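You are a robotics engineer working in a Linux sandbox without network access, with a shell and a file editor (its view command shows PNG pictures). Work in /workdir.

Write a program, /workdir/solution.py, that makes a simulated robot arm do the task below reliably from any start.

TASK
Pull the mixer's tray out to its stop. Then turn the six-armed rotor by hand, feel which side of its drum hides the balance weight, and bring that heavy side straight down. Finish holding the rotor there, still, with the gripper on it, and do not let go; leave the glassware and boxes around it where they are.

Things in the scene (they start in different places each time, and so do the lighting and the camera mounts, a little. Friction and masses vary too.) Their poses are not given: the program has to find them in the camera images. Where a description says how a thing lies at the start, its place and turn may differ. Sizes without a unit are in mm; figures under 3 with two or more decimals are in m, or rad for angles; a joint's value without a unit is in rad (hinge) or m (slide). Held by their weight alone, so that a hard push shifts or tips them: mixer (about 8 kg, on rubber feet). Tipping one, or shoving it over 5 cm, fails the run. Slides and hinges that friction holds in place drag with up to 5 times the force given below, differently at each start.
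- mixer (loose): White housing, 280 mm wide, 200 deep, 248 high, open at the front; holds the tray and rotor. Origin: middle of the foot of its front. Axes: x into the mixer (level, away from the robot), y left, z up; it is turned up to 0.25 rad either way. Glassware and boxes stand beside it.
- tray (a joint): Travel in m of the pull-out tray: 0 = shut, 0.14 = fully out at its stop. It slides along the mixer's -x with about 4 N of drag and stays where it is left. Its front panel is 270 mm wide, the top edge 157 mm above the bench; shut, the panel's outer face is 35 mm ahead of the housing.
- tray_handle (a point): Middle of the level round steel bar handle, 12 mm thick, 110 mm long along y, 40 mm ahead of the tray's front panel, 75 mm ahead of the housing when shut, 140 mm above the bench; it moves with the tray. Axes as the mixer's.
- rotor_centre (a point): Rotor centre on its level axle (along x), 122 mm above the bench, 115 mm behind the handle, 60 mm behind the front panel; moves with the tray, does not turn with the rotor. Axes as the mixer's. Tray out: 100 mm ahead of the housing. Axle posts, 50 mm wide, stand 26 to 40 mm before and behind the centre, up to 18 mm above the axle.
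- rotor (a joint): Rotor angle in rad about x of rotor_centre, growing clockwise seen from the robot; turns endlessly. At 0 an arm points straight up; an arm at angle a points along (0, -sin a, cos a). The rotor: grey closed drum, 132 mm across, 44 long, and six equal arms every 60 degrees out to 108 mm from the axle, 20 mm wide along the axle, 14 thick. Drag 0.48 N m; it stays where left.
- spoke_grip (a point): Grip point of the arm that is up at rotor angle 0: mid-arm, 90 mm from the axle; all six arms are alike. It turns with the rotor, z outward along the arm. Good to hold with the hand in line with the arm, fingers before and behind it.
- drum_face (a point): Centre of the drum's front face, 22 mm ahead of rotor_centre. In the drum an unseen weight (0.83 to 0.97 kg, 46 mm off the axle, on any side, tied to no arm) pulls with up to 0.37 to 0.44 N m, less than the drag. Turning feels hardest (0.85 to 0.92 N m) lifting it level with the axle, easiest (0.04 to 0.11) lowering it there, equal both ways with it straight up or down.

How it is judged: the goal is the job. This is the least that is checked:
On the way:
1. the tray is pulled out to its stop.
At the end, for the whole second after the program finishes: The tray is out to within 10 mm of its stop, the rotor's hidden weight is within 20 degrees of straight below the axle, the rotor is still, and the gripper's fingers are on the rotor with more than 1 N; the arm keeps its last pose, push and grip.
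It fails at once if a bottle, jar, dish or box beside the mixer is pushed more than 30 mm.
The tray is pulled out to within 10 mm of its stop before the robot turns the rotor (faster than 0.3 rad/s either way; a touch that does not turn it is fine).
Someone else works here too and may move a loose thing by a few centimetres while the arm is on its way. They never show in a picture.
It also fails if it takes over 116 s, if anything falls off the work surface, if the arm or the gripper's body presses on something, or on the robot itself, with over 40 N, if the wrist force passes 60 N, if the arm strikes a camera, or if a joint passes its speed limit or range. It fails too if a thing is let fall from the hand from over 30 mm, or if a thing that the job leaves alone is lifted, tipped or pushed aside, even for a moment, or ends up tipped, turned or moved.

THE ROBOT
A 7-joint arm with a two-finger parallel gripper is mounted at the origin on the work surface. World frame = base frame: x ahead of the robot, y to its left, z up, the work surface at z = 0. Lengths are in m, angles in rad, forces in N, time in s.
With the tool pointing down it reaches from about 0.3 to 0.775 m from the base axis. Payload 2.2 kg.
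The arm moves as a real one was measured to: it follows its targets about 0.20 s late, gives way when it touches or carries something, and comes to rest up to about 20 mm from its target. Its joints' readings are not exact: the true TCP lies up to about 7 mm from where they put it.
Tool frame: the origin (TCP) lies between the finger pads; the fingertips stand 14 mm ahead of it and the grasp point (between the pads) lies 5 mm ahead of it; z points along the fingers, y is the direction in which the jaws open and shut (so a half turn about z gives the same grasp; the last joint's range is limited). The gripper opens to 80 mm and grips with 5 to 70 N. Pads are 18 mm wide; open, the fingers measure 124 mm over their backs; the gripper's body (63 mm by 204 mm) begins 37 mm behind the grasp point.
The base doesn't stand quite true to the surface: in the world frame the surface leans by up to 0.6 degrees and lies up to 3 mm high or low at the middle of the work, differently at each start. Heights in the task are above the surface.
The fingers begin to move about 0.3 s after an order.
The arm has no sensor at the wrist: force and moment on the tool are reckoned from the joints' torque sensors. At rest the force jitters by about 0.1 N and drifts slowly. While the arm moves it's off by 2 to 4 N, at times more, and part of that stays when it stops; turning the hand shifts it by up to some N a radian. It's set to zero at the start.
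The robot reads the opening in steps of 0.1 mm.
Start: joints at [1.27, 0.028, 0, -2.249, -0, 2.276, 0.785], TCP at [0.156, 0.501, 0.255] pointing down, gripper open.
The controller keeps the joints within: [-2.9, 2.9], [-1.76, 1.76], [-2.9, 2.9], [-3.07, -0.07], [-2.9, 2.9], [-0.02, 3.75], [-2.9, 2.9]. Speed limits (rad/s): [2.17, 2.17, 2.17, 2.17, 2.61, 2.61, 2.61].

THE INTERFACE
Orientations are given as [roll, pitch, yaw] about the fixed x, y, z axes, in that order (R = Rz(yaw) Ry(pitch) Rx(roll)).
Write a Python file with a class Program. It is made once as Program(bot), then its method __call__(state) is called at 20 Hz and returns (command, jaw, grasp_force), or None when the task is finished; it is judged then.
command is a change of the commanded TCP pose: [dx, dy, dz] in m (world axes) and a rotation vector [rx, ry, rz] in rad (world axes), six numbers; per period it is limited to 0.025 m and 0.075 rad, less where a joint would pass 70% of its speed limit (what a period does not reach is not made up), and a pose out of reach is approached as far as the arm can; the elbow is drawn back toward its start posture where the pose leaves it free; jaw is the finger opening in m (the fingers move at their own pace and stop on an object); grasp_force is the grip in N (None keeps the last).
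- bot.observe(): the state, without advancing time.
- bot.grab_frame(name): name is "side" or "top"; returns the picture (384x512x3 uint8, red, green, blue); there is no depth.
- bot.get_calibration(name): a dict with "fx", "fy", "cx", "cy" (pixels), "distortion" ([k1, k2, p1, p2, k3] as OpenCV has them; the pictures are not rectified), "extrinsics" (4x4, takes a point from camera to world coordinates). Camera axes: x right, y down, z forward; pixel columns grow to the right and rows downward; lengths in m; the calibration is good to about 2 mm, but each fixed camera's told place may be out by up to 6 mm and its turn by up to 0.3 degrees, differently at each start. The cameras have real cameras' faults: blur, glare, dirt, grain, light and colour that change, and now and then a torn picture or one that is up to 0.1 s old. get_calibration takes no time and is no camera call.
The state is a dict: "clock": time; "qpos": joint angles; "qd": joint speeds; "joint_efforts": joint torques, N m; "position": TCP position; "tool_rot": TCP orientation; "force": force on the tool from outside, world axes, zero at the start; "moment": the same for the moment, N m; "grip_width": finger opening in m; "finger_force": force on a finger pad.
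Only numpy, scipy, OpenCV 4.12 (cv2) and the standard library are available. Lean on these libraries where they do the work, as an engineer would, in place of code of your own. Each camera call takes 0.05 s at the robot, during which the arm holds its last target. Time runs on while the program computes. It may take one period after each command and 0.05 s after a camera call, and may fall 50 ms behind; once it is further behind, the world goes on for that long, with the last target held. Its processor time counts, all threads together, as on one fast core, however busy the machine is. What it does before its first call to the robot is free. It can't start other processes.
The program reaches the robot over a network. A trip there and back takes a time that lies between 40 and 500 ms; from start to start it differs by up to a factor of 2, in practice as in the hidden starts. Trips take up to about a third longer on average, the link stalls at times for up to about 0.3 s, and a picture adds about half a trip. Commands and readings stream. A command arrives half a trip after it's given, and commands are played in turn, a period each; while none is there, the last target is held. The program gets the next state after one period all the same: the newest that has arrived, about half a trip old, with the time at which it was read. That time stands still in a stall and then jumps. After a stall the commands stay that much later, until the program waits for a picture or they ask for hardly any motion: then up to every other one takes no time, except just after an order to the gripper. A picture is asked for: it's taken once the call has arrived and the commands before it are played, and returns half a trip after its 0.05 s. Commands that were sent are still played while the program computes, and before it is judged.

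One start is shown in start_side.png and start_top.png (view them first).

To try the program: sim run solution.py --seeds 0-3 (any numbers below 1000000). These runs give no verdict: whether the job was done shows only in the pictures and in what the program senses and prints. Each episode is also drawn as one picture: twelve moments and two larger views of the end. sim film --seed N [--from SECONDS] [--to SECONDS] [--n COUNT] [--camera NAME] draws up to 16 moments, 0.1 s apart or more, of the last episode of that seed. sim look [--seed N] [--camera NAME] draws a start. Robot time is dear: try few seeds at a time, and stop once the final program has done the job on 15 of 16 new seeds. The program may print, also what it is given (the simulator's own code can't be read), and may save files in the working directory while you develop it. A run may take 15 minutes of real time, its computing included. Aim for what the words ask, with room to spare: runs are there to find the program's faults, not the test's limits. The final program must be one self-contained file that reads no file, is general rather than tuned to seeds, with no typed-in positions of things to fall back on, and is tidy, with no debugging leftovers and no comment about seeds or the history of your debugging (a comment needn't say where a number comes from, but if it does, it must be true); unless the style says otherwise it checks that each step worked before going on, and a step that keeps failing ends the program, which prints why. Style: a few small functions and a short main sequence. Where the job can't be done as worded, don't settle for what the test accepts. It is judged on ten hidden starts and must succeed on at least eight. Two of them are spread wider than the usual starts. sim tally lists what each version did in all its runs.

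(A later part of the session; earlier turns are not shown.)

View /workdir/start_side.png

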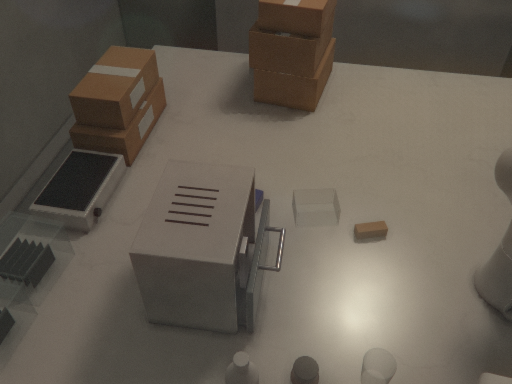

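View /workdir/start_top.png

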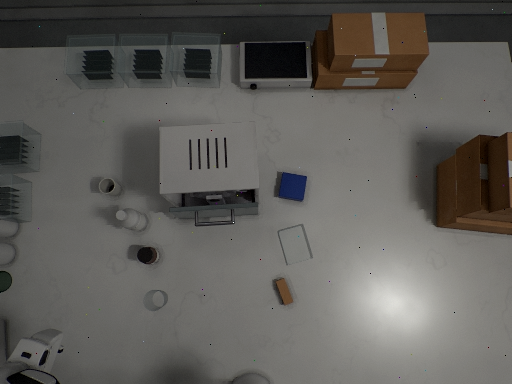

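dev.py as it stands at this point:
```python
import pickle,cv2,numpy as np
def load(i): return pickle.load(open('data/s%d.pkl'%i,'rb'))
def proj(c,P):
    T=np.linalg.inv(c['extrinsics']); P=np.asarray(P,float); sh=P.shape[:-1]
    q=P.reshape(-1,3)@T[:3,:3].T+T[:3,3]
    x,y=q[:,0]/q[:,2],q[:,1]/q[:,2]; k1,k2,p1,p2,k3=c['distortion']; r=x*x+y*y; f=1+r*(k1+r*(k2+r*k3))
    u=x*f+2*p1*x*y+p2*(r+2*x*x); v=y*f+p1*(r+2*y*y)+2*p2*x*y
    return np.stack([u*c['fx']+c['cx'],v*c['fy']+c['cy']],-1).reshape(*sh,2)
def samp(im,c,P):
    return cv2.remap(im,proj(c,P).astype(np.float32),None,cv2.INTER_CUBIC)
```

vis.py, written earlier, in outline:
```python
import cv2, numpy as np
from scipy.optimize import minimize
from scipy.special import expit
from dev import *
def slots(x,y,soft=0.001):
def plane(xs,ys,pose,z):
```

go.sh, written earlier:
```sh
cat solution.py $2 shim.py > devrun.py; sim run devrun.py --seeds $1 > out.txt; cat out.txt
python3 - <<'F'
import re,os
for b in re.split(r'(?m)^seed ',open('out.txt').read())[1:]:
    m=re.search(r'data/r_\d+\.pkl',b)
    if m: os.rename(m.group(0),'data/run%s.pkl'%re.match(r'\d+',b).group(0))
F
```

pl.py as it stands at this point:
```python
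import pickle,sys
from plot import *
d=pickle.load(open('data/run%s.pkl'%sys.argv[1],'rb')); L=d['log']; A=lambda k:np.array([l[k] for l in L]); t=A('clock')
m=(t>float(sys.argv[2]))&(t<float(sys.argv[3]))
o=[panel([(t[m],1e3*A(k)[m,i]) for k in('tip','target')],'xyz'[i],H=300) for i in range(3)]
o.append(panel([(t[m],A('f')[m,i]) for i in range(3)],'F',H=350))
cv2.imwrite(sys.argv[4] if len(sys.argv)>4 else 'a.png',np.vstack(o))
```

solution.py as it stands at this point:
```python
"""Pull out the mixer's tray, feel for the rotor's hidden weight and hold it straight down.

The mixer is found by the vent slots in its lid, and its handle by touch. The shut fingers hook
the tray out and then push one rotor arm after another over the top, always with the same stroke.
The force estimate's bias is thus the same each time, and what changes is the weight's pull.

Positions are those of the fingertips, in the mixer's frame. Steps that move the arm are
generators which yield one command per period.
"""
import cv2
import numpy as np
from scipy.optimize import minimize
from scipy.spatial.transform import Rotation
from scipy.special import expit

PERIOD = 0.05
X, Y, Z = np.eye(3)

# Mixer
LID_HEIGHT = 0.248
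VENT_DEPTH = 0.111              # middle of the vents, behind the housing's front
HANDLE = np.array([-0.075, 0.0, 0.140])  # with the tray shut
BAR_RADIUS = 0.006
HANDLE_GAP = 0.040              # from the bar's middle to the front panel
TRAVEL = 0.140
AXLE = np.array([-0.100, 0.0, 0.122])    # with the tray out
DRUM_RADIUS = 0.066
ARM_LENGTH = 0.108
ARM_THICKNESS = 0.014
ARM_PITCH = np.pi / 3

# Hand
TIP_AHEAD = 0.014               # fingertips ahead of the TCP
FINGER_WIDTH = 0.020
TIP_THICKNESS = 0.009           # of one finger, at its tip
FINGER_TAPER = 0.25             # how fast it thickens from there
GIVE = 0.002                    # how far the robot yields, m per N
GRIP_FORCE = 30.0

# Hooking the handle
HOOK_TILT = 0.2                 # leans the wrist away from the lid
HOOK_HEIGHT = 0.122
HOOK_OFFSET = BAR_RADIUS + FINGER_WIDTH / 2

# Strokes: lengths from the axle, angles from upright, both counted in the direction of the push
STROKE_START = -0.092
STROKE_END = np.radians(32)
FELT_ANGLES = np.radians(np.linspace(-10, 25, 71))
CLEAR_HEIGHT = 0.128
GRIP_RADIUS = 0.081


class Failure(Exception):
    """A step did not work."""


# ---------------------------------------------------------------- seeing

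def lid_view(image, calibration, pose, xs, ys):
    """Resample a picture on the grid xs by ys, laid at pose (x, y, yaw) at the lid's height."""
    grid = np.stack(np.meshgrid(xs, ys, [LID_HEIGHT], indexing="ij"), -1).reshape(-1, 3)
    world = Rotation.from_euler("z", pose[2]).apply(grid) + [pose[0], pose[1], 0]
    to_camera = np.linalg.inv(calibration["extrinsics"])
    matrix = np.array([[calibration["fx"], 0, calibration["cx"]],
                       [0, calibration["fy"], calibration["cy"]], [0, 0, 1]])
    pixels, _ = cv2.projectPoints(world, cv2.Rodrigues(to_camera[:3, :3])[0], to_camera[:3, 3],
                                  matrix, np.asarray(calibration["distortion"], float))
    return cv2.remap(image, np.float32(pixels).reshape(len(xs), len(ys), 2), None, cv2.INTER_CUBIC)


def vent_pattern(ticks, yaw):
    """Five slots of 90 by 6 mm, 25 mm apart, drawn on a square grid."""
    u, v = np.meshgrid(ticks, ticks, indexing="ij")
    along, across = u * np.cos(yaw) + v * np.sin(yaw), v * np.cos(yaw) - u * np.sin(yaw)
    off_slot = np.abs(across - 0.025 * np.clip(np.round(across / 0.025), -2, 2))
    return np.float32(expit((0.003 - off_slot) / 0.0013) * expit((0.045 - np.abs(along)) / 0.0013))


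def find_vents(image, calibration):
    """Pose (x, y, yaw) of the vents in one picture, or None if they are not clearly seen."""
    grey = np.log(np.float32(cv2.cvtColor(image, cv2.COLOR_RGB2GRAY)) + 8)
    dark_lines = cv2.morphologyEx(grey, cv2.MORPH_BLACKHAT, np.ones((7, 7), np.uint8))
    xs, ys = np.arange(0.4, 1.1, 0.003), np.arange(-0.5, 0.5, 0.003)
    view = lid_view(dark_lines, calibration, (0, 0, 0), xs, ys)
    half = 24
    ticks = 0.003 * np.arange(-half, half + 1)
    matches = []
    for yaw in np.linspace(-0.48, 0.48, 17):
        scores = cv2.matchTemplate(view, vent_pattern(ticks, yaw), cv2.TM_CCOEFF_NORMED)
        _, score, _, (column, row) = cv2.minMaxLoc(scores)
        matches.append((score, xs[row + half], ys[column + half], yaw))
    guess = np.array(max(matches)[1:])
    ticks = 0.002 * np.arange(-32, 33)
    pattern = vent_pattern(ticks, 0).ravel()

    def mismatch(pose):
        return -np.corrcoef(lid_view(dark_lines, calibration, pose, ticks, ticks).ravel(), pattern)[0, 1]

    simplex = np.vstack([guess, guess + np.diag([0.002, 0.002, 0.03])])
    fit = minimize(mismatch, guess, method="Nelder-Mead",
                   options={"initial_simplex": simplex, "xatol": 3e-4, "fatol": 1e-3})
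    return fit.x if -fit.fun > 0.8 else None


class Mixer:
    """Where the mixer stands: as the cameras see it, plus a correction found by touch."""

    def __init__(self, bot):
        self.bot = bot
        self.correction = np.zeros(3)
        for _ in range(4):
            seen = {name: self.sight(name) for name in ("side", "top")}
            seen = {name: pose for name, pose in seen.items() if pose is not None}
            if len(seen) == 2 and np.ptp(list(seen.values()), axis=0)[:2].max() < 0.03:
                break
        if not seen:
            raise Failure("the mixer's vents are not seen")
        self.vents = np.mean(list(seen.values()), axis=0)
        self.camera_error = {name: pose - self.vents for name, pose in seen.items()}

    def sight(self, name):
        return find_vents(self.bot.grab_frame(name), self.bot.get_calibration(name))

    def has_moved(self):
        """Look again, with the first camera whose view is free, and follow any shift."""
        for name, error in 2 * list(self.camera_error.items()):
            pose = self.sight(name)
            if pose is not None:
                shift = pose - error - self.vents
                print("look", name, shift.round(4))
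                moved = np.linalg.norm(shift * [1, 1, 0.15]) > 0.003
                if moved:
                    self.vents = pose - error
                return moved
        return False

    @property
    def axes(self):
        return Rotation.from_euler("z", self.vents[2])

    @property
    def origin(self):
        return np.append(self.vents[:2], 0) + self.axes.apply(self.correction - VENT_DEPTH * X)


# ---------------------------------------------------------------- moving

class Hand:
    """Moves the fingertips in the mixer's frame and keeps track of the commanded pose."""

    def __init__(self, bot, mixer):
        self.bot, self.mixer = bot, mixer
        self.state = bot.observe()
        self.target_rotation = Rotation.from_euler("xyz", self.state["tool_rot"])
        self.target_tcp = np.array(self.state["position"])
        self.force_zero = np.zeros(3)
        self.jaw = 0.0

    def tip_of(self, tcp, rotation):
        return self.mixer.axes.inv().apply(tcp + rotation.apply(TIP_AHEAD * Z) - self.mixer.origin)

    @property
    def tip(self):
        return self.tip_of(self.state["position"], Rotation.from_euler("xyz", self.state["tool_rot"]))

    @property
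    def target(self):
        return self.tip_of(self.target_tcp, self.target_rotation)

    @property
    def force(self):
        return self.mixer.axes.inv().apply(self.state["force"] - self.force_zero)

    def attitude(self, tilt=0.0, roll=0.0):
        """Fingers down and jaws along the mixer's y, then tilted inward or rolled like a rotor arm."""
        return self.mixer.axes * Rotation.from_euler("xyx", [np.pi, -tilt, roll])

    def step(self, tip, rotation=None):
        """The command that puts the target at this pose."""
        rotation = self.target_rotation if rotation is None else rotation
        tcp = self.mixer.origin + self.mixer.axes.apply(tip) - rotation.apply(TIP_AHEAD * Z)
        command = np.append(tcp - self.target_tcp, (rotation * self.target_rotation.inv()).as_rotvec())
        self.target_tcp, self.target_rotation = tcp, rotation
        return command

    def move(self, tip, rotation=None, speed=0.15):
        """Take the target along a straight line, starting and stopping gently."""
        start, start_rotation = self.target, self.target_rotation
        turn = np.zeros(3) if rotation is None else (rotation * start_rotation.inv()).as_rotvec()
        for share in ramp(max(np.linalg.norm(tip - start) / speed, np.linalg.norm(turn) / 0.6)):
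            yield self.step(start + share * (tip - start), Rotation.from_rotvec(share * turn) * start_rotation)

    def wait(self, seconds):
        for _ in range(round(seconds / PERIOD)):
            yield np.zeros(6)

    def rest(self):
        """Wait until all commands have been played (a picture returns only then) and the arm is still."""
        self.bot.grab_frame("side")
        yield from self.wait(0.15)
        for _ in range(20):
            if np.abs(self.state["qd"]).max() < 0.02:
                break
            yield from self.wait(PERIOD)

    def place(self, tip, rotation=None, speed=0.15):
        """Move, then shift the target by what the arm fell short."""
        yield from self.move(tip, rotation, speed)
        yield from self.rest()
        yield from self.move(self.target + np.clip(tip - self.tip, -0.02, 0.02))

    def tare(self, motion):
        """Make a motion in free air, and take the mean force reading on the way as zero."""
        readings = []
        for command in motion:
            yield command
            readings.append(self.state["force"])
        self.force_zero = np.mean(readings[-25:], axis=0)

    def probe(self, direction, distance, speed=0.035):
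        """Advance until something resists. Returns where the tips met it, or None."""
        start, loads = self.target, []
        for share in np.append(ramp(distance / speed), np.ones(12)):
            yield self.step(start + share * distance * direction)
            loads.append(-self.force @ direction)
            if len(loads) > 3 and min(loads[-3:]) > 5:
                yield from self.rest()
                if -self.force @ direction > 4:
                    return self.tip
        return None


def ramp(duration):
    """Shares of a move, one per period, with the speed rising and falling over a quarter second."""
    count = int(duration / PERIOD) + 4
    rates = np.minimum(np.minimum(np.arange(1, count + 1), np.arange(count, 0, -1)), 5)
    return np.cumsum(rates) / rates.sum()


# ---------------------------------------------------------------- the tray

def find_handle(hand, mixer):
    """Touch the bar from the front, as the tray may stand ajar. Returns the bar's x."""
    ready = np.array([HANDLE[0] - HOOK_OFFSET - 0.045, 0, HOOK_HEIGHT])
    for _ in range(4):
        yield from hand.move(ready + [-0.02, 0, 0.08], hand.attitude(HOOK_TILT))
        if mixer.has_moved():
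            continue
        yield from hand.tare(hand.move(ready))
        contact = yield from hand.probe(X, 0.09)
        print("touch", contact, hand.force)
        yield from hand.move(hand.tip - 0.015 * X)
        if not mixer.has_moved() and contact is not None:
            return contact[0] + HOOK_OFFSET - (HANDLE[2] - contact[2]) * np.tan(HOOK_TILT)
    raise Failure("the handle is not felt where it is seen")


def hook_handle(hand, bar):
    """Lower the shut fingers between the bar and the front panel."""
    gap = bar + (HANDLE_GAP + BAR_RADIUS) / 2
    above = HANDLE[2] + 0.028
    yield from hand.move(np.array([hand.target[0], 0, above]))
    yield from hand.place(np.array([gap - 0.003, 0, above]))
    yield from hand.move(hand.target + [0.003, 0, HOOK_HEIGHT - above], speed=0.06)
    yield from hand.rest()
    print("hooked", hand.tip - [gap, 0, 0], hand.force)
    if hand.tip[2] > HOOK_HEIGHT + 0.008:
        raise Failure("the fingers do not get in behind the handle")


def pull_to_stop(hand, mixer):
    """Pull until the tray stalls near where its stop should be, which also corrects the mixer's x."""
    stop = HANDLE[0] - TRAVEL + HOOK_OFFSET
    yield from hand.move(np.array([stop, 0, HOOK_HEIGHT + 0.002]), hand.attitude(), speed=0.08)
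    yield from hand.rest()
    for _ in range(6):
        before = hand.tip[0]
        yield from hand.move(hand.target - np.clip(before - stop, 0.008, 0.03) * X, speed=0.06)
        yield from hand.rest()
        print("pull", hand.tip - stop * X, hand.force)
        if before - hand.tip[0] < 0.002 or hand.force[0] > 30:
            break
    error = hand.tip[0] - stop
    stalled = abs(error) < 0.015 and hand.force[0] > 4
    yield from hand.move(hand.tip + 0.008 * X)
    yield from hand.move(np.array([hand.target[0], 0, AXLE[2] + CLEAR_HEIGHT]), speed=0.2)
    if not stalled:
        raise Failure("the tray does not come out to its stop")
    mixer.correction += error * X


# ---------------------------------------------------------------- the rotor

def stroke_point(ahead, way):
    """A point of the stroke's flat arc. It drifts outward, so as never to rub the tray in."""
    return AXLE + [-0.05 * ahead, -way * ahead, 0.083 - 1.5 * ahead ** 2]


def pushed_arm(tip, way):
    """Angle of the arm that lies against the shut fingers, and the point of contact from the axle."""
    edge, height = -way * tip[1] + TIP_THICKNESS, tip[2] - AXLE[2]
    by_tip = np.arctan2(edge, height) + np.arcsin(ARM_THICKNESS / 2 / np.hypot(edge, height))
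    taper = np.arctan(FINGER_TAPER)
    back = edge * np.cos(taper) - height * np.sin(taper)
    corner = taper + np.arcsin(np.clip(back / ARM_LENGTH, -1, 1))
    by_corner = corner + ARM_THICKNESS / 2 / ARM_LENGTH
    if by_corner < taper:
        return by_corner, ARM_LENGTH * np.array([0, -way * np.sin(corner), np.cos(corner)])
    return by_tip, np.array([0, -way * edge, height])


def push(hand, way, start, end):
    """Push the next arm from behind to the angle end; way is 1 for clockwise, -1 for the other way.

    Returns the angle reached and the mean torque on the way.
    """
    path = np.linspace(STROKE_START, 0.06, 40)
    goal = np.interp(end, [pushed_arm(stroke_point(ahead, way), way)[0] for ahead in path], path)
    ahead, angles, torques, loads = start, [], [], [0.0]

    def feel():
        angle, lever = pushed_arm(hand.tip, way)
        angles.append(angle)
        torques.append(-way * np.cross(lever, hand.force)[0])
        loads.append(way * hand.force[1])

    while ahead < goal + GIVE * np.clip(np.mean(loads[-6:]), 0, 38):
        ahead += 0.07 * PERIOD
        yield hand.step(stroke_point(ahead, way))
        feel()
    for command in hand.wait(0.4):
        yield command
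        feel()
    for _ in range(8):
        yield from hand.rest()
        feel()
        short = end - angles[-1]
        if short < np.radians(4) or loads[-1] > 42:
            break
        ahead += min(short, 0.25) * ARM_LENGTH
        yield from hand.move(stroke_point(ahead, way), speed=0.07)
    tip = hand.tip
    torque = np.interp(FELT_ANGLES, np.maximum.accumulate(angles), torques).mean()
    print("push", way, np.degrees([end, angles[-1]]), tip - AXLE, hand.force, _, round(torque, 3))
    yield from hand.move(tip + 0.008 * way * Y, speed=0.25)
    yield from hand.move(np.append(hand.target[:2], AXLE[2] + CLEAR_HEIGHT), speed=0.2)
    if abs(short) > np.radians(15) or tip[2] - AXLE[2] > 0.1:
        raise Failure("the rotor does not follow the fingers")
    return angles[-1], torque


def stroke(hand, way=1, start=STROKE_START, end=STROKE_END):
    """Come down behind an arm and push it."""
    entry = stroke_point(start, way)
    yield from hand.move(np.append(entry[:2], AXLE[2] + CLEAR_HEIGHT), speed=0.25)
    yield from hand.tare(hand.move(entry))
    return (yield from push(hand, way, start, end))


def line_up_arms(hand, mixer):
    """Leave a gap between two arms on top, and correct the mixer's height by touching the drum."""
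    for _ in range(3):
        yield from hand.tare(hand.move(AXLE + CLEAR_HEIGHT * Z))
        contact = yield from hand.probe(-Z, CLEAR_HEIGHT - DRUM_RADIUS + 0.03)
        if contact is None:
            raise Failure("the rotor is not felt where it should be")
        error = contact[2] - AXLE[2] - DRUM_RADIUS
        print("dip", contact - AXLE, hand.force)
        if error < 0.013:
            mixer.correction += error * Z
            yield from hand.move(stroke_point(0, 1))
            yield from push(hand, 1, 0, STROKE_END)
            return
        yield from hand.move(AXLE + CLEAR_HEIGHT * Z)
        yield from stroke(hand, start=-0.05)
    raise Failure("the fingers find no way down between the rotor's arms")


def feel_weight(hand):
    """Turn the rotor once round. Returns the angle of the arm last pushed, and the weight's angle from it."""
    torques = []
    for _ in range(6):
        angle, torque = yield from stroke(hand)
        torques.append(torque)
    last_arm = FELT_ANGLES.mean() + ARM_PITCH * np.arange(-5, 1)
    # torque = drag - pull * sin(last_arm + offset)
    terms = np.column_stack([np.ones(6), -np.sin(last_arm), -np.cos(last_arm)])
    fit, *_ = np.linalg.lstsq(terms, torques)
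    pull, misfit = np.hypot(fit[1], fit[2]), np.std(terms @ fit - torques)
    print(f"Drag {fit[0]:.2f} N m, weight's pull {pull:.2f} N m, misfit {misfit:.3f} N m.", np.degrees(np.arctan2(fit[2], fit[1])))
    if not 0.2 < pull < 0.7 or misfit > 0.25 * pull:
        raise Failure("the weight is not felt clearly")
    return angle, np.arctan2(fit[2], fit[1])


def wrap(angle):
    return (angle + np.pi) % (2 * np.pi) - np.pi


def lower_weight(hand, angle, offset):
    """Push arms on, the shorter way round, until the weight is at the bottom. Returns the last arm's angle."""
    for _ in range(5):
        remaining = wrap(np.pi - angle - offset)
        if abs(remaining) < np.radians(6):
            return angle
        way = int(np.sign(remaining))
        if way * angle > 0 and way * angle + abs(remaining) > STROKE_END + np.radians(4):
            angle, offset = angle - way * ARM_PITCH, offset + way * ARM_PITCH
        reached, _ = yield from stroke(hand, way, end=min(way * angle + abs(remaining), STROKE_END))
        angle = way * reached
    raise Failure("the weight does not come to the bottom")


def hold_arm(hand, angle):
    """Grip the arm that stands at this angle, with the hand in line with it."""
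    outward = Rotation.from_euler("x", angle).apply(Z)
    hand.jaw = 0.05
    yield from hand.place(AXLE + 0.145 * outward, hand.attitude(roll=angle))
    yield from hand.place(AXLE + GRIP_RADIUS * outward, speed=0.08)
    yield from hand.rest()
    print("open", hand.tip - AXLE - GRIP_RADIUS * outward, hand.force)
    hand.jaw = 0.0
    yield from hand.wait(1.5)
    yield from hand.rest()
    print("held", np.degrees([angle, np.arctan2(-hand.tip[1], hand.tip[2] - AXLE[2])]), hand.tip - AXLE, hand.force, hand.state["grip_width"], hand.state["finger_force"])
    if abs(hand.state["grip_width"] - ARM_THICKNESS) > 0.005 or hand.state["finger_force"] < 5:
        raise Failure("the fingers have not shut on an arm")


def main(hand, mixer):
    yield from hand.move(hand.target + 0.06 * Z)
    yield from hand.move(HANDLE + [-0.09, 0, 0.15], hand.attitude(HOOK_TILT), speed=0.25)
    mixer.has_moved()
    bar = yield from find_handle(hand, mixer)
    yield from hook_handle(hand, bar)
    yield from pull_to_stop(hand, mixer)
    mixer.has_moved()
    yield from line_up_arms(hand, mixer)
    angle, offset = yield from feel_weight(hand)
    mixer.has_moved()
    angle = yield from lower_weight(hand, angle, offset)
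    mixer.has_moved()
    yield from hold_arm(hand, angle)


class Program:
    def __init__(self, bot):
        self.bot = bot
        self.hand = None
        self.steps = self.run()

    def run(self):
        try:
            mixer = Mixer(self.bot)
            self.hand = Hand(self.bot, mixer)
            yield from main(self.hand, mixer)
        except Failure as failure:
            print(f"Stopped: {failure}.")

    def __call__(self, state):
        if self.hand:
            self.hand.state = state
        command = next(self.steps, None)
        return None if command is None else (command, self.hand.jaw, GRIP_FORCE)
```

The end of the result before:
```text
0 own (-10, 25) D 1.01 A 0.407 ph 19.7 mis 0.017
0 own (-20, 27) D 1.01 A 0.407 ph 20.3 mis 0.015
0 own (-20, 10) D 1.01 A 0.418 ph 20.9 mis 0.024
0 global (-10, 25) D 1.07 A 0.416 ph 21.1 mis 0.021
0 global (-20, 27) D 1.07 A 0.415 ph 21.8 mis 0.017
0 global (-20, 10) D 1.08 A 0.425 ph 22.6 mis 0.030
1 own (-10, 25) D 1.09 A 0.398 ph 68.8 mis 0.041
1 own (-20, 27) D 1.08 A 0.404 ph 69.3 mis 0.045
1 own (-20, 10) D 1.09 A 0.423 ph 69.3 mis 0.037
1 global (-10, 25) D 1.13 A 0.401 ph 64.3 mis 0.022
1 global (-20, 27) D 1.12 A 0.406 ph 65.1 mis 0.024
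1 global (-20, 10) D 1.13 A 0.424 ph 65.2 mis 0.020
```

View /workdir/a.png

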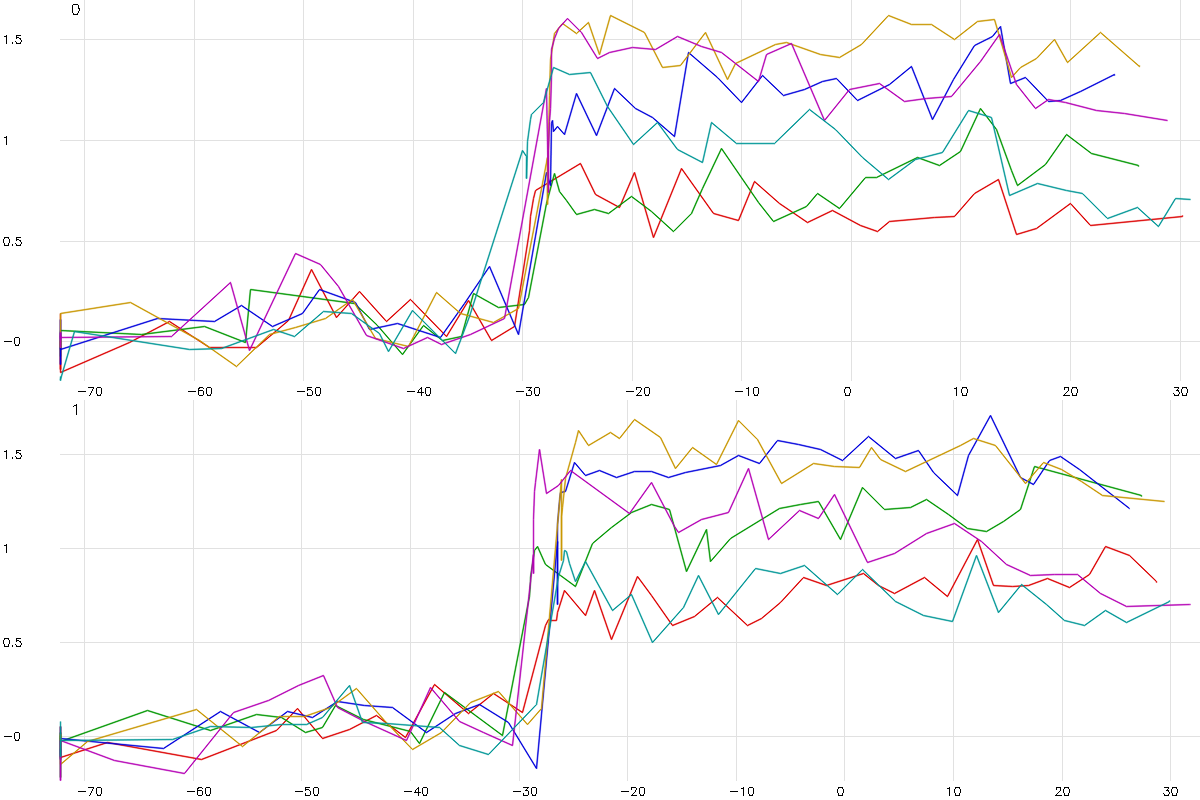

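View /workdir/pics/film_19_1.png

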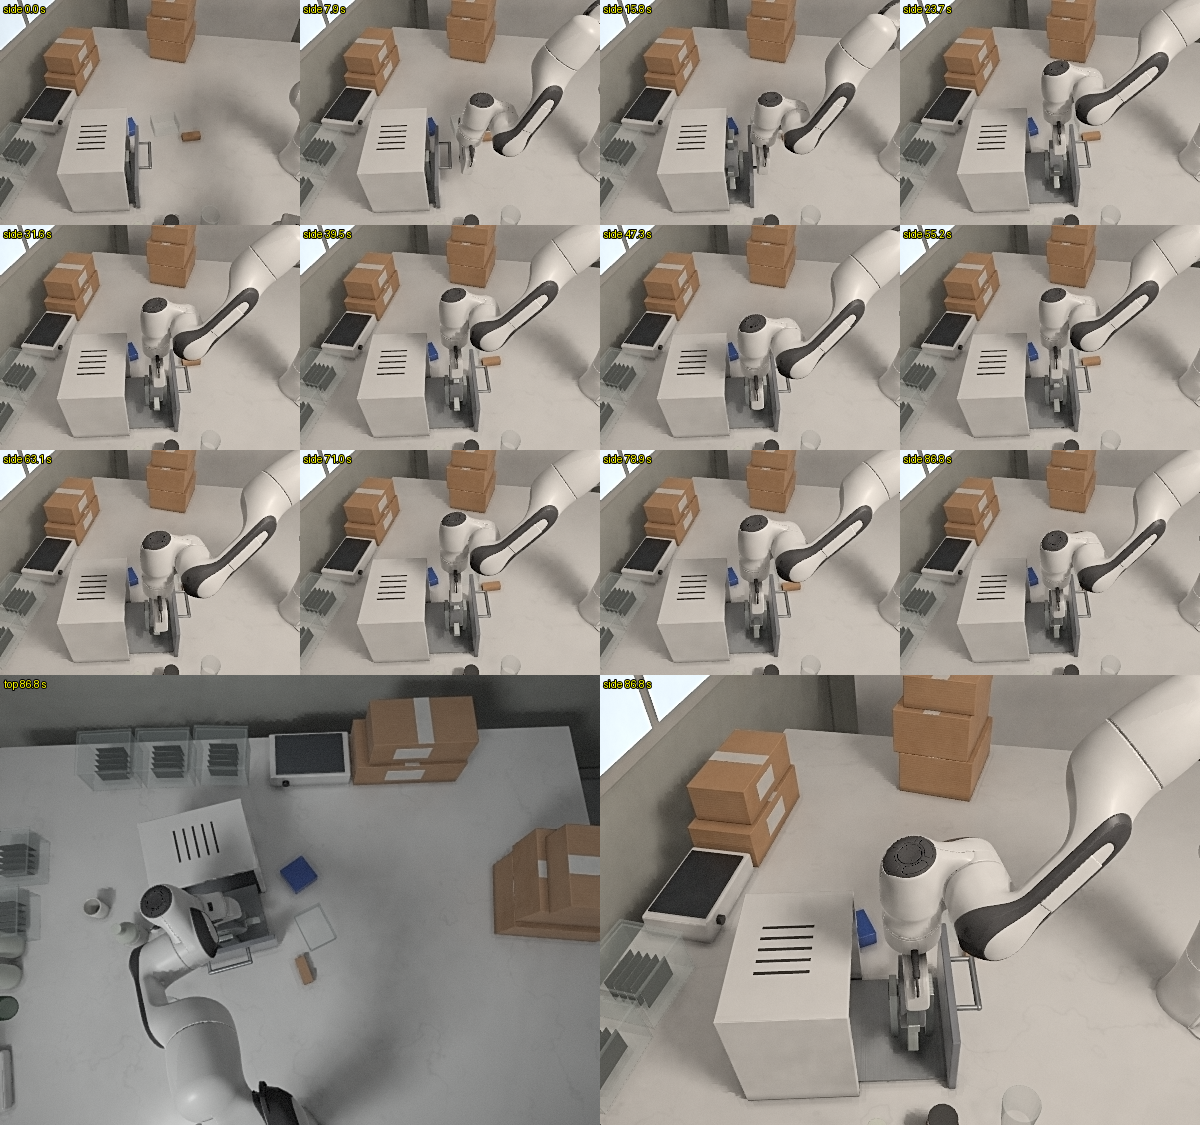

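```bash
cd /workdir; python3 - <<'E'
s=open('solution.py').read()
s=s.replace('TIP_THICKNESS = 0.009 ','TIP_THICKNESS = 0.013 ').replace('FINGER_TAPER = 0.25 ','FINGER_TAPER = 0.18 ')
s=s.replace('''GIVE = 0.002                    # how far the robot yields, m per N
''','''GIVE = 0.002                    # how far the robot yields, m per N
SLACK = 0.005                   # how far it trails its target with no load
''')
s=s.replace('''STROKE_START = -0.092
STROKE_END = np.radians(32)
FELT_ANGLES = np.radians(np.linspace(-10, 25, 71))
''','''STROKE_END = np.radians(33)
FELT_ANGLES = np.radians(np.linspace(-12, 28, 81))
RUN_UP = 0.022
''')
s=s.replace('''TRAVEL = 0.140
''','''TRAVEL = 0.140
AJAR = 0.025                    # how far out the tray may stand at the start
''')
s=s.replace('''    """A step did not work."""
''','''    """A step did not work."""


def attempt(step, *arguments, tries=3):
    """Run a step again when it fails, a few times."""
    for _ in range(tries - 1):
        try:
            return (yield from step(*arguments))
        except Failure as failure:
            print(f"Trying again: {failure}.")
    return (yield from step(*arguments))
''')
a=s.index('    def tare'); b=s.index('def ramp')
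s=s[:a]+'''    def rise(self, height):
        yield from self.move(np.append(self.target[:2], max(height, self.target[2])), speed=0.2)

    def tare(self, motion):
        """Make a motion in free air, and take the mean force reading on the way as zero."""
        readings = []
        for command in motion:
            yield command
            readings.append(self.state["force"])
        self.force_zero = np.mean(readings[-20:], axis=0)

    def probe(self, direction, distance, speed=0.035):
        """Advance until something resists firmly. Returns where the tips met it, or None."""
        start, loads = self.target, []
        for share in np.append(ramp(distance / speed), np.ones(12)):
            yield self.step(start + share * distance * direction)
            loads.append(-self.force @ direction)
            if len(loads) > 3 and min(loads[-3:]) > 5:
                yield from self.rest()
                if -self.force @ direction > 7:
                    return self.tip
                loads = []
        return None


'''+s[b:]
a=s.index('def find_handle'); b=s.index('class Program')
s=s[:a]+'''def find_handle(hand, mixer):
    """Touch the bar from the front, as the tray may stand ajar. Returns the bar's x."""
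    ready = np.array([HANDLE[0] - mixer.most_travel - HOOK_OFFSET - 0.02, 0, HOOK_HEIGHT])
    above = ready + [-0.02, 0, 0.12]
    yield from hand.rise(above[2])
    yield from hand.move(above, hand.attitude(HOOK_TILT), speed=0.25)
    if mixer.has_moved():
        yield from hand.move(above, hand.attitude(HOOK_TILT))
    yield from hand.tare(hand.move(ready))
    contact = yield from hand.probe(X, mixer.most_travel + 0.075)
    print("touch", contact, hand.force)
    yield from hand.move(hand.tip - 0.015 * X)
    if mixer.has_moved():
        raise Failure("the mixer was moved")
    if contact is None:
        raise Failure("the handle is not felt where it is seen")
    return contact[0] + HOOK_OFFSET - (HANDLE[2] - contact[2]) * np.tan(HOOK_TILT)


def hook_handle(hand, bar):
    """Lower the shut fingers between the bar and the front panel."""
    gap = bar + (HANDLE_GAP + BAR_RADIUS) / 2
    above = HANDLE[2] + 0.03
    yield from hand.rise(above)
    yield from hand.place(np.array([gap - 0.002, 0, above]))
    yield from hand.move(hand.target + [0.003, 0, HOOK_HEIGHT - above], speed=0.07)
    yield from hand.rest()
    print("hooked", hand.tip - [gap, 0, 0], hand.force)
    if hand.tip[2] > HOOK_HEIGHT + 0.01:
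        raise Failure("the fingers do not get in behind the handle")


def pull_to_stop(hand, mixer):
    """Pull until the tray stalls where its stop should be, which also corrects the mixer's x."""
    stop = HANDLE[0] - TRAVEL + HOOK_OFFSET
    mixer.most_travel = TRAVEL
    yield from hand.move(np.array([stop, 0, HOOK_HEIGHT]), hand.attitude(), speed=0.08)
    yield from hand.rest()
    for _ in range(6):
        before = hand.tip[0]
        yield from hand.move(hand.target - np.clip(before - stop, 0.008, 0.03) * X, speed=0.06)
        yield from hand.rest()
        print("pull", hand.tip - stop * X, hand.force)
        stalled = before - hand.tip[0] < 0.002 and hand.force[0] > 4
        if stalled or hand.tip[0] < stop - 0.02:
            break
    error = hand.tip[0] - stop
    yield from hand.move(hand.tip + 0.008 * X)
    yield from hand.rise(AXLE[2] + CLEAR_HEIGHT)
    if not stalled or abs(error) > 0.018:
        raise Failure("the tray does not come out to its stop")
    mixer.correction += error * X


def open_tray(hand, mixer):
    bar = yield from find_handle(hand, mixer)
    yield from hook_handle(hand, bar)
    yield from pull_to_stop(hand, mixer)


# ---------------------------------------------------------------- the rotor

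def stroke_point(ahead, way):
    """A point of the stroke's flat arc. It drifts outward, so as not to rub the tray in."""
    return AXLE + [-0.003 - 0.04 * ahead, -way * ahead, 0.083 - 1.5 * ahead ** 2]


def pushed_arm(tip, way):
    """Angle of the arm that lies against the shut fingers, and the point of contact from the axle.

    An arm that leans toward the fingers meets their back with its corner; later their tip meets its face.
    """
    edge, height = -way * tip[1] + TIP_THICKNESS, tip[2] - AXLE[2]
    back = edge * np.cos(FINGER_TAPER) - height * np.sin(FINGER_TAPER)
    corner = FINGER_TAPER + np.arcsin(np.clip(back / ARM_LENGTH, -1, 1))
    angle = corner + ARM_THICKNESS / 2 / ARM_LENGTH
    if angle < FINGER_TAPER:
        return angle, ARM_LENGTH * np.array([0, -way * np.sin(corner), np.cos(corner)])
    angle = np.arctan2(edge, height) + ARM_THICKNESS / 2 / np.hypot(edge, height)
    return angle, np.array([0, -way * edge, height])


def ahead_at(angle):
    """How far along the stroke the fingers are when they touch an arm at this angle."""
    return brentq(lambda ahead: pushed_arm(stroke_point(ahead, 1), 1)[0] - angle, -0.12, 0.08)


def push(hand, way, ahead, end):
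    """Push the next arm on to the angle end and lift off; way is 1 for clockwise, -1 against it.

    Returns the angle reached and the mean torque over FELT_ANGLES.
    """
    goal = ahead_at(end) + SLACK
    angles, torques, loads = [], [], [0.0]

    def feel():
        angle, lever = pushed_arm(hand.tip, way)
        angles.append(angle)
        torques.append(-way * np.cross(lever, hand.force)[0])
        loads.append(way * hand.force[1])

    while ahead < goal + GIVE * np.clip(np.mean(loads[-6:]), 0, 38):
        ahead += 0.075 * PERIOD
        yield hand.step(stroke_point(ahead, way))
        feel()
    for command in hand.wait(0.5):
        yield command
        feel()
    for _ in range(8):
        yield from hand.rest()
        feel()
        short = end - angles[-1]
        if short < np.radians(4) or loads[-1] > 42:
            break
        ahead += min(short, 0.25) * ARM_LENGTH
        yield from hand.move(stroke_point(ahead, way), speed=0.075)
    tip = hand.tip
    torque = np.interp(FELT_ANGLES, np.maximum.accumulate(angles), torques).mean()
    print("push", way, np.degrees([end, angles[-1]]), tip - AXLE, hand.force, _, round(torque, 3))
    yield from hand.move(tip + 0.008 * way * Y, speed=0.25)
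    yield from hand.rise(AXLE[2] + CLEAR_HEIGHT)
    if abs(short) > np.radians(15) or tip[2] - AXLE[2] > ARM_LENGTH - 0.004:
        raise Failure("the rotor does not follow the fingers")
    return angles[-1], torque


def stroke(hand, way, begin, end):
    """Come down behind the arm that stands at the angle begin, and push it to end."""
    start = ahead_at(begin) - RUN_UP
    entry = stroke_point(start, way)
    yield from hand.move(np.append(entry[:2], AXLE[2] + CLEAR_HEIGHT), speed=0.25)
    yield from hand.move(entry)
    return (yield from push(hand, way, start, end))


def line_up_arms(hand, mixer):
    """Touch the rotor from above, which corrects the mixer's height, and leave a gap between arms on top."""
    yield from hand.rise(AXLE[2] + CLEAR_HEIGHT)
    mixer.has_moved()
    yield from hand.tare(hand.move(AXLE + [0.003, 0, CLEAR_HEIGHT]))
    contact = yield from hand.probe(-Z - 0.12 * X, CLEAR_HEIGHT - DRUM_RADIUS + 0.03)
    if contact is None:
        raise Failure("the rotor is not felt where it should be")
    print("dip", contact - AXLE, hand.force)
    height = contact[2] - AXLE[2]
    on_drum = height < DRUM_RADIUS + 0.013
    error = height - (DRUM_RADIUS if on_drum else ARM_LENGTH)
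    if abs(error) < 0.013:
        mixer.correction += error * Z
    if on_drum:
        yield from hand.move(stroke_point(0, 1))
        yield from push(hand, 1, 0, STROKE_END)
    else:
        yield from hand.rise(AXLE[2] + CLEAR_HEIGHT)
        yield from stroke(hand, 1, 0, STROKE_END)


def feel_weight(hand, mixer):
    """Turn the rotor at least once round, and fit torque = drag - pull * sin(weight's angle).

    Returns the angle of the arm pushed last, and the weight's angle from that arm.
    """
    yield from line_up_arms(hand, mixer)
    torques = []
    for count in range(1, 9):
        angle, torque = yield from stroke(hand, 1, STROKE_END - ARM_PITCH, STROKE_END)
        torques.append(torque)
        if count < 6:
            continue
        last_arm = FELT_ANGLES.mean() + ARM_PITCH * np.arange(1 - count, 1)
        terms = np.column_stack([np.ones(count), -np.sin(last_arm), -np.cos(last_arm)])
        (drag, cosine, sine), squares, *_ = np.linalg.lstsq(terms, torques)
        pull = np.hypot(cosine, sine)
        doubt = np.degrees(np.sqrt(squares[0] / (count - 3) * 2 / count) / pull)
        print(f"Drag {drag:.2f} N m, weight's pull {pull:.2f} N m, its side known to {doubt:.1f} degrees.")
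        if 0.25 < pull < 0.6 and doubt < (6 if count < 8 else 12):
            return angle, np.arctan2(sine, cosine)
    raise Failure("the weight is not felt clearly")


def turn_left(angle, offset):
    """The shortest turn that brings the weight to the bottom."""
    return np.pi - (angle + offset) % (2 * np.pi)


def lower_weight(hand, mixer, angle, offset):
    """Push arms on until the weight is at the bottom. Returns the last arm's angle and the weight's from it."""
    mixer.has_moved()
    for _ in range(7):
        turn = turn_left(angle, offset)
        if abs(turn) < np.radians(5):
            return angle, offset
        way = int(np.sign(turn))
        if way * angle > np.radians(22):
            angle, offset = angle - way * ARM_PITCH, offset + way * ARM_PITCH
        reached, _ = yield from stroke(hand, way, way * angle, min(way * angle + abs(turn), STROKE_END))
        angle = way * reached
    raise Failure("the weight does not come to the bottom")


def hold_arm(hand, mixer, angle):
    """Grip the arm at this angle, in line with it, and draw the tray lightly against its stop.

    Returns the arm's angle as the grip shows it.
    """
    outward = Rotation.from_euler("x", angle).apply(Z)
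    hand.jaw = 0.05
    mixer.has_moved()
    yield from hand.move(AXLE + 0.145 * outward, hand.attitude(roll=angle))
    yield from hand.place(AXLE + GRIP_RADIUS * outward, speed=0.08)
    yield from hand.rest()
    print("open", hand.tip - AXLE - GRIP_RADIUS * outward, hand.force)
    hand.jaw = 0.0
    yield from hand.wait(1.4)
    yield from hand.move(hand.target - 0.022 * X, speed=0.05)
    yield from hand.rest()
    yield from hand.wait(0.5)
    print("held", np.degrees([angle, np.arctan2(-hand.tip[1], hand.tip[2] - AXLE[2])]), hand.tip - AXLE, hand.force, hand.state["grip_width"], hand.state["finger_force"])
    if abs(hand.state["grip_width"] - ARM_THICKNESS) > 0.005 or hand.state["finger_force"] < 5:
        raise Failure("the fingers have not shut on an arm")
    return np.arctan2(-hand.tip[1], hand.tip[2] - AXLE[2])


def main(hand, mixer):
    yield from hand.rise(0.3)
    yield from hand.move(HANDLE + [-0.1, 0.05, 0.16], hand.attitude(HOOK_TILT), speed=0.25)
    yield from attempt(open_tray, hand, mixer, tries=4)
    angle, offset = yield from attempt(feel_weight, hand, mixer, tries=2)
    angle, offset = yield from lower_weight(hand, mixer, angle, offset)
    angle = yield from attempt(hold_arm, hand, mixer, angle, tries=2)
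    print(f"Holding the rotor, the weight reckoned {np.degrees(turn_left(angle, offset)):.1f} degrees off the bottom.")


'''+s[b:]
s=s.replace('import minimize','import brentq, minimize').replace('''        self.correction = np.zeros(3)
''','''        self.correction = np.zeros(3)
        self.most_travel = AJAR
''')
open('solution.py','w').write(s)
E
cat > tray.py <<'E'
import pickle,sys
from dev import *
from vis import *
o=[]
for sd in sys.argv[1:]:
    d=pickle.load(open('data/run%s.pkl'%sd,'rb')); f=[f for t,n,f in d['fr'] if n=='side'][-1]
    p,_,_=find(f,d['cal']['side'])
    im=samp(f,d['cal']['side'],plane(np.arange(-.25,-.36,-.0005),np.arange(.14,-.09,-.0005),p,.14))[...,::-1].copy()
    im=cv2.normalize(im,None,0,255,cv2.NORM_MINMAX)
    for x,c in((.111+.215,(0,255,0)),(.111+.205,(0,0,255))):
        for a in(0,400): cv2.line(im,(a,int((x-.25)*2000)),(a+(165 if a==0 else 60),int((x-.25)*2000)),c)
    cv2.putText(im,sd,(5,20),0,.7,(0,255,255),2); o.append(im)
while len(o)%4: o.append(o[0]*0)
cv2.imwrite('b.png',np.vstack([np.hstack(o[i:i+4]) for i in range(0,len(o),4)]))
E
bash go.sh 4,7,9,11 2>&1 || bash go.sh 8-11
```

```text
seed 4: ran (79.85 s, 1.43 s of it while the program computed)
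  peaks (forces smoothed over 0.04 s; joint_speed as a share of its limit): {'wrist_N': 23.09, 'joint_speed': 0.28}
  printed:
    5.3 look side [-0. -0. -0.]
    10.1 touch [-0.0821  0.0014  0.1222] [-13.1181  -0.5746   2.7419]
    10.6 look side [-0.      0.     -0.0004]
    14.6 hooked [-0.0023 -0.0003  0.1224] [0.0223 0.6543 0.05  ]
    18.7 pull [0.0066 0.0023 0.1186] [16.6413  1.0411 -5.8839]
    19.6 pull [0.0067 0.0024 0.1187] [21.5016  3.5015 -7.002 ]
    21.1 look side [-0.0008  0.0002  0.0008]
    24.7 dip [-0.0046  0.0015  0.1113] [-6.7762 -2.5125 17.2215]
    28.5 push 1 [33.     33.7638] [-0.0043 -0.0252  0.0696] [ 0.0635  7.7933 -2.7409] 0 0.489
    33.4 push 1 [33.    30.393] [ 0.0008 -0.0257  0.0798] [0.8445 7.1081 1.3741] 0 0.613
    39.5 push 1 [33.     32.3814] [ 0.0003 -0.0299  0.0806] [ 2.2024 12.8275  2.3467] 1 1.018
    44.7 push 1 [33.    29.759] [ 0.0007 -0.0254  0.0813] [ 2.033  14.7654  2.0063] 0 1.307
    49.9 push 1 [33.     33.2347] [ 0.0001 -0.0317  0.0809] [ 4.9549 11.4842  4.7733] 0 1.252
    55.0 push 1 [33.     34.7304] [ 0.0007 -0.032   0.0772] [ 4.3722  9.1124 -0.3296] 0 0.877
    60.2 push 1 [33.     35.3153] [ 0.0007 -0.0321  0.0758] [ 3.9728  7.1858 -1.853 ] 0 0.634
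    60.9 Drag 0.95 N m, weight's pull 0.38 N m, its side known to 2.9 degrees.
    60.9 look side [-0.001   0.0003  0.0003]
    65.7 push 1 [33.     30.0749] [ 0.0005 -0.0244  0.0786] [3.5581 9.5284 1.8451] 0 0.591
    70.0 push 1 [ 0.1288 -1.0643] [0.0017 0.0255 0.0884] [2.9508 7.269  4.1952] 0 0.783
    70.7 look side [-0.0008  0.0002  0.0006]
    74.3 open [-0.0031  0.0004 -0.001 ] [-0.2308 -0.2967 -0.1898]
    77.5 held [-1.0643 -0.5291] [-0.0033  0.0007  0.0798] [ 7.6122  1.2968 -0.3765] 0.01428 30.111696744893948
    77.5 Holding the rotor, the weight reckoned 0.7 degrees off the bottom.
    data/r_1799223003288643.pkl
seed 7: ran (78.98 s, 2.0 s of it while the program computed)
  peaks (forces smoothed over 0.04 s; joint_speed as a share of its limit): {'wrist_N': 21.28, 'joint_speed': 0.23}
  printed:
    4.9 look side [-0.0001  0.      0.0009]
    9.7 touch [-0.081  -0.0023  0.1228] [-13.4291  -2.3487   6.3198]
    10.2 look side [0.0001 0.     0.0001]
    14.1 hooked [-0.0022 -0.0007  0.1226] [ 1.5251 -0.1381 -1.8899]
    17.9 pull [0.0031 0.0028 0.1188] [17.5352  3.2228 -9.9019]
    18.8 pull [0.003  0.0028 0.1187] [19.1705  2.4939 -8.9125]
    20.4 look side [-0.0008  0.0001 -0.0006]
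    24.8 dip [-0.0066 -0.0009  0.0693] [-6.1985 -5.3186 18.3929]
    28.7 push 1 [33.   35.84] [-0.0017 -0.0315  0.0736] [ 2.2355 18.8897 -3.5305] 2 0.123
    33.9 push 1 [33.     34.5977] [ 0.0048 -0.0368  0.0845] [ 5.4706 11.3524  3.1495] 0 1.387
    39.0 push 1 [33.     36.0875] [ 0.0049 -0.0387  0.0829] [4.7134 5.7417 2.261 ] 0 0.963
    43.8 push 1 [33.     33.4582] [ 0.0047 -0.034   0.0838] [2.6721 4.7812 2.1727] 0 0.638
    48.7 push 1 [33.     31.9371] [ 0.0047 -0.0328  0.0866] [4.9315 7.3598 2.7363] 0 0.806
    53.8 push 1 [33.     30.8606] [ 0.0046 -0.0317  0.0884] [ 1.916  12.1269  5.8772] 0 1.192
    59.0 push 1 [33.     33.1926] [ 0.0047 -0.0364  0.0882] [ 4.2259 12.3523  5.5798] 0 1.499
    59.7 Drag 1.08 N m, weight's pull 0.43 N m, its side known to 1.6 degrees.
    59.7 look side [-0.0034 -0.0043  0.042 ]
    65.2 push -1 [33.     34.1539] [-0.0042  0.0294  0.0749] [ 2.0603 -9.208  -1.3844] 0 0.679
    69.6 push -1 [ 8.4606 10.5291] [-0.0048 -0.0043  0.0852] [  2.5792 -11.9307   2.8635] 0 1.015
    70.3 look side [ 0.0001 -0.     -0.0006]
    73.7 open [-0.0015 -0.001  -0.0002] [ 0.365  -0.7514 -1.5193]
    76.7 held [-10.5291 -11.0039] [-0.0015  0.0154  0.079 ] [11.0121 -0.3476  0.0918] 0.013872 29.92087036371231
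    76.7 Holding the rotor, the weight reckoned 2.5 degrees off the bottom.
    data/r_1799223004287438.pkl
seed 9: ran (75.78 s, 1.32 s of it while the program computed)
  peaks (forces smoothed over 0.04 s; joint_speed as a share of its limit): {'wrist_N': 20.71, 'joint_speed': 0.26}
  printed:
    4.9 look side [ 0.     -0.0001  0.0004]
    9.1 touch [-0.0897  0.0041  0.1221] [-9.7443  0.2115  3.8974]
    9.5 look side [ 0.0001 -0.      0.0003]
    13.3 hooked [-0.0022  0.0005  0.1225] [-2.2688 -1.0675 -1.2501]
    17.1 pull [-1.000e-03  1.000e-04  1.189e-01] [11.323  -3.6373 -4.9424]
    17.9 pull [-0.0011 -0.      0.1189] [14.405  -1.5672 -3.2179]
    19.4 look side [-0.0003 -0.0001 -0.0016]
    23.7 dip [-0.007   0.003   0.0661] [-4.852   2.5821 14.4995]
    25.7 push 1 [33.     31.8699] [-0.0066 -0.0266  0.0769] [ 0.6333  3.1002 -1.0747] 0 0.159
    30.6 push 1 [33.     31.4426] [-0.0045 -0.0322  0.0874] [0.5584 8.1878 6.4751] 0 0.839
    35.6 push 1 [33.     29.9179] [-0.0046 -0.03    0.0887] [-1.8037 10.9857  6.8452] 0 1.24
    40.9 push 1 [33.     34.4727] [-0.0049 -0.0387  0.0877] [-0.1806 12.4109 10.0457] 0 1.6
    46.1 push 1 [33.     35.5325] [-0.0047 -0.0376  0.0828] [ 0.6031 10.5407  5.4783] 0 1.46
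    51.1 push 1 [33.     34.9801] [-0.0046 -0.036   0.0823] [1.4463 9.2662 2.9385] 0 1.014
    55.9 push 1 [33.    32.812] [-0.0045 -0.0327  0.0838] [3.8279 5.3418 3.496 ] 0 0.675
    56.5 Drag 1.14 N m, weight's pull 0.46 N m, its side known to 1.6 degrees.
    56.5 look side [-0.0002 -0.0002 -0.0007]
    61.6 push 1 [33.     31.1977] [-0.0045 -0.0311  0.0864] [1.0585 6.8675 4.6322] 0 0.856
    66.4 push 1 [-7.7367 -8.5199] [-0.0033  0.0393  0.0867] [-2.3871 12.0634  7.9886] 1 1.088
    67.2 look side [-0.0002 -0.0001  0.    ]
    70.4 open [-0.0029  0.0006 -0.0015] [ 0.673  -1.0544 -0.0711]
    73.5 held [-8.5199 -8.5474] [-0.0031  0.0118  0.0785] [ 9.0574 -1.7279 -0.9287] 0.015912 28.117352372828464
    73.5 Holding the rotor, the weight reckoned 0.8 degrees off the bottom.
    data/r_1799222998178443.pkl
seed 11: ran (77.95 s, 1.13 s of it while the program computed)
  peaks (forces smoothed over 0.04 s; joint_speed as a share of its limit): {'wrist_N': 22.36, 'joint_speed': 0.28}
  printed:
    5.0 look side [-0.     -0.     -0.0003]
    9.6 touch [-0.0817  0.0018  0.1228] [-15.1871   0.0327   7.2709]
    10.0 look side [ 0.0001 -0.     -0.0013]
    13.8 hooked [-0.0018 -0.0006  0.1231] [-0.5731 -1.0519 -2.0215]
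    17.6 pull [0.0028 0.0008 0.1184] [ 19.1704   1.7147 -14.9852]
    18.4 pull [0.0026 0.0008 0.1183] [ 21.741    1.8986 -15.1997]
    19.9 look side [-0.0004  0.0001 -0.001 ]
    24.3 dip [-0.0089  0.0021  0.063 ] [-6.387  -0.7158 19.8506]
    28.0 push 1 [33.     30.1928] [-0.0039 -0.0224  0.0747] [ 4.3452 19.1642 -2.6058] 2 0.062
    33.2 push 1 [33.     33.0116] [-0.0006 -0.0309  0.0804] [ 6.2046 12.778   2.0241] 0 1.153
    38.2 push 1 [33.     32.8187] [-0.0013 -0.0301  0.0797] [ 4.4585  8.8355 -1.3972] 0 0.768
    43.1 push 1 [33.     30.7238] [-0.0009 -0.0267  0.0805] [ 5.9196  8.2726 -0.4759] 0 0.627
    48.0 push 1 [33.     29.0916] [-0.0004 -0.0246  0.082 ] [ 5.3219 12.3079 -0.0769] 0 0.828
    52.9 push 1 [33.     29.5398] [-0.0008 -0.0262  0.0833] [ 5.4254 16.3835  0.0931] 0 1.209
    58.1 push 1 [33.     31.3589] [-0.0007 -0.0287  0.0819] [ 4.3046 16.6556 -0.1801] 0 1.357
    58.9 Drag 0.99 N m, weight's pull 0.37 N m, its side known to 0.7 degrees.
    58.9 look side [-0.0003  0.     -0.0021]
    63.5 push -1 [33.     35.4546] [-0.007   0.033   0.0766] [  4.2365 -11.7168  -1.9285] 0 0.701
    68.4 push -1 [27.109  25.9095] [-0.005   0.0161  0.076 ] [  7.8442 -14.7628  -1.6895] 0 0.973
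    69.2 look side [-0.0002  0.     -0.0016]
    72.8 open [-0.0022  0.0003  0.0006] [1.0442 0.8732 2.7386]
    75.8 held [-25.9095 -26.8278] [-0.0024  0.0368  0.0728] [11.191   0.9925  0.8644] 0.014008 29.820536553069275
    75.8 Holding the rotor, the weight reckoned -0.3 degrees off the bottom.
    data/r_1799223002750953.pkl
seed 4 drawn, picture: /workdir/pics/film_23_4.png
seed 7 drawn, picture: /workdir/pics/film_23_7.png
seed 9 drawn, picture: /workdir/pics/film_23_9.png
seed 11 drawn, picture: /workdir/pics/film_23_11.png
4 run
```

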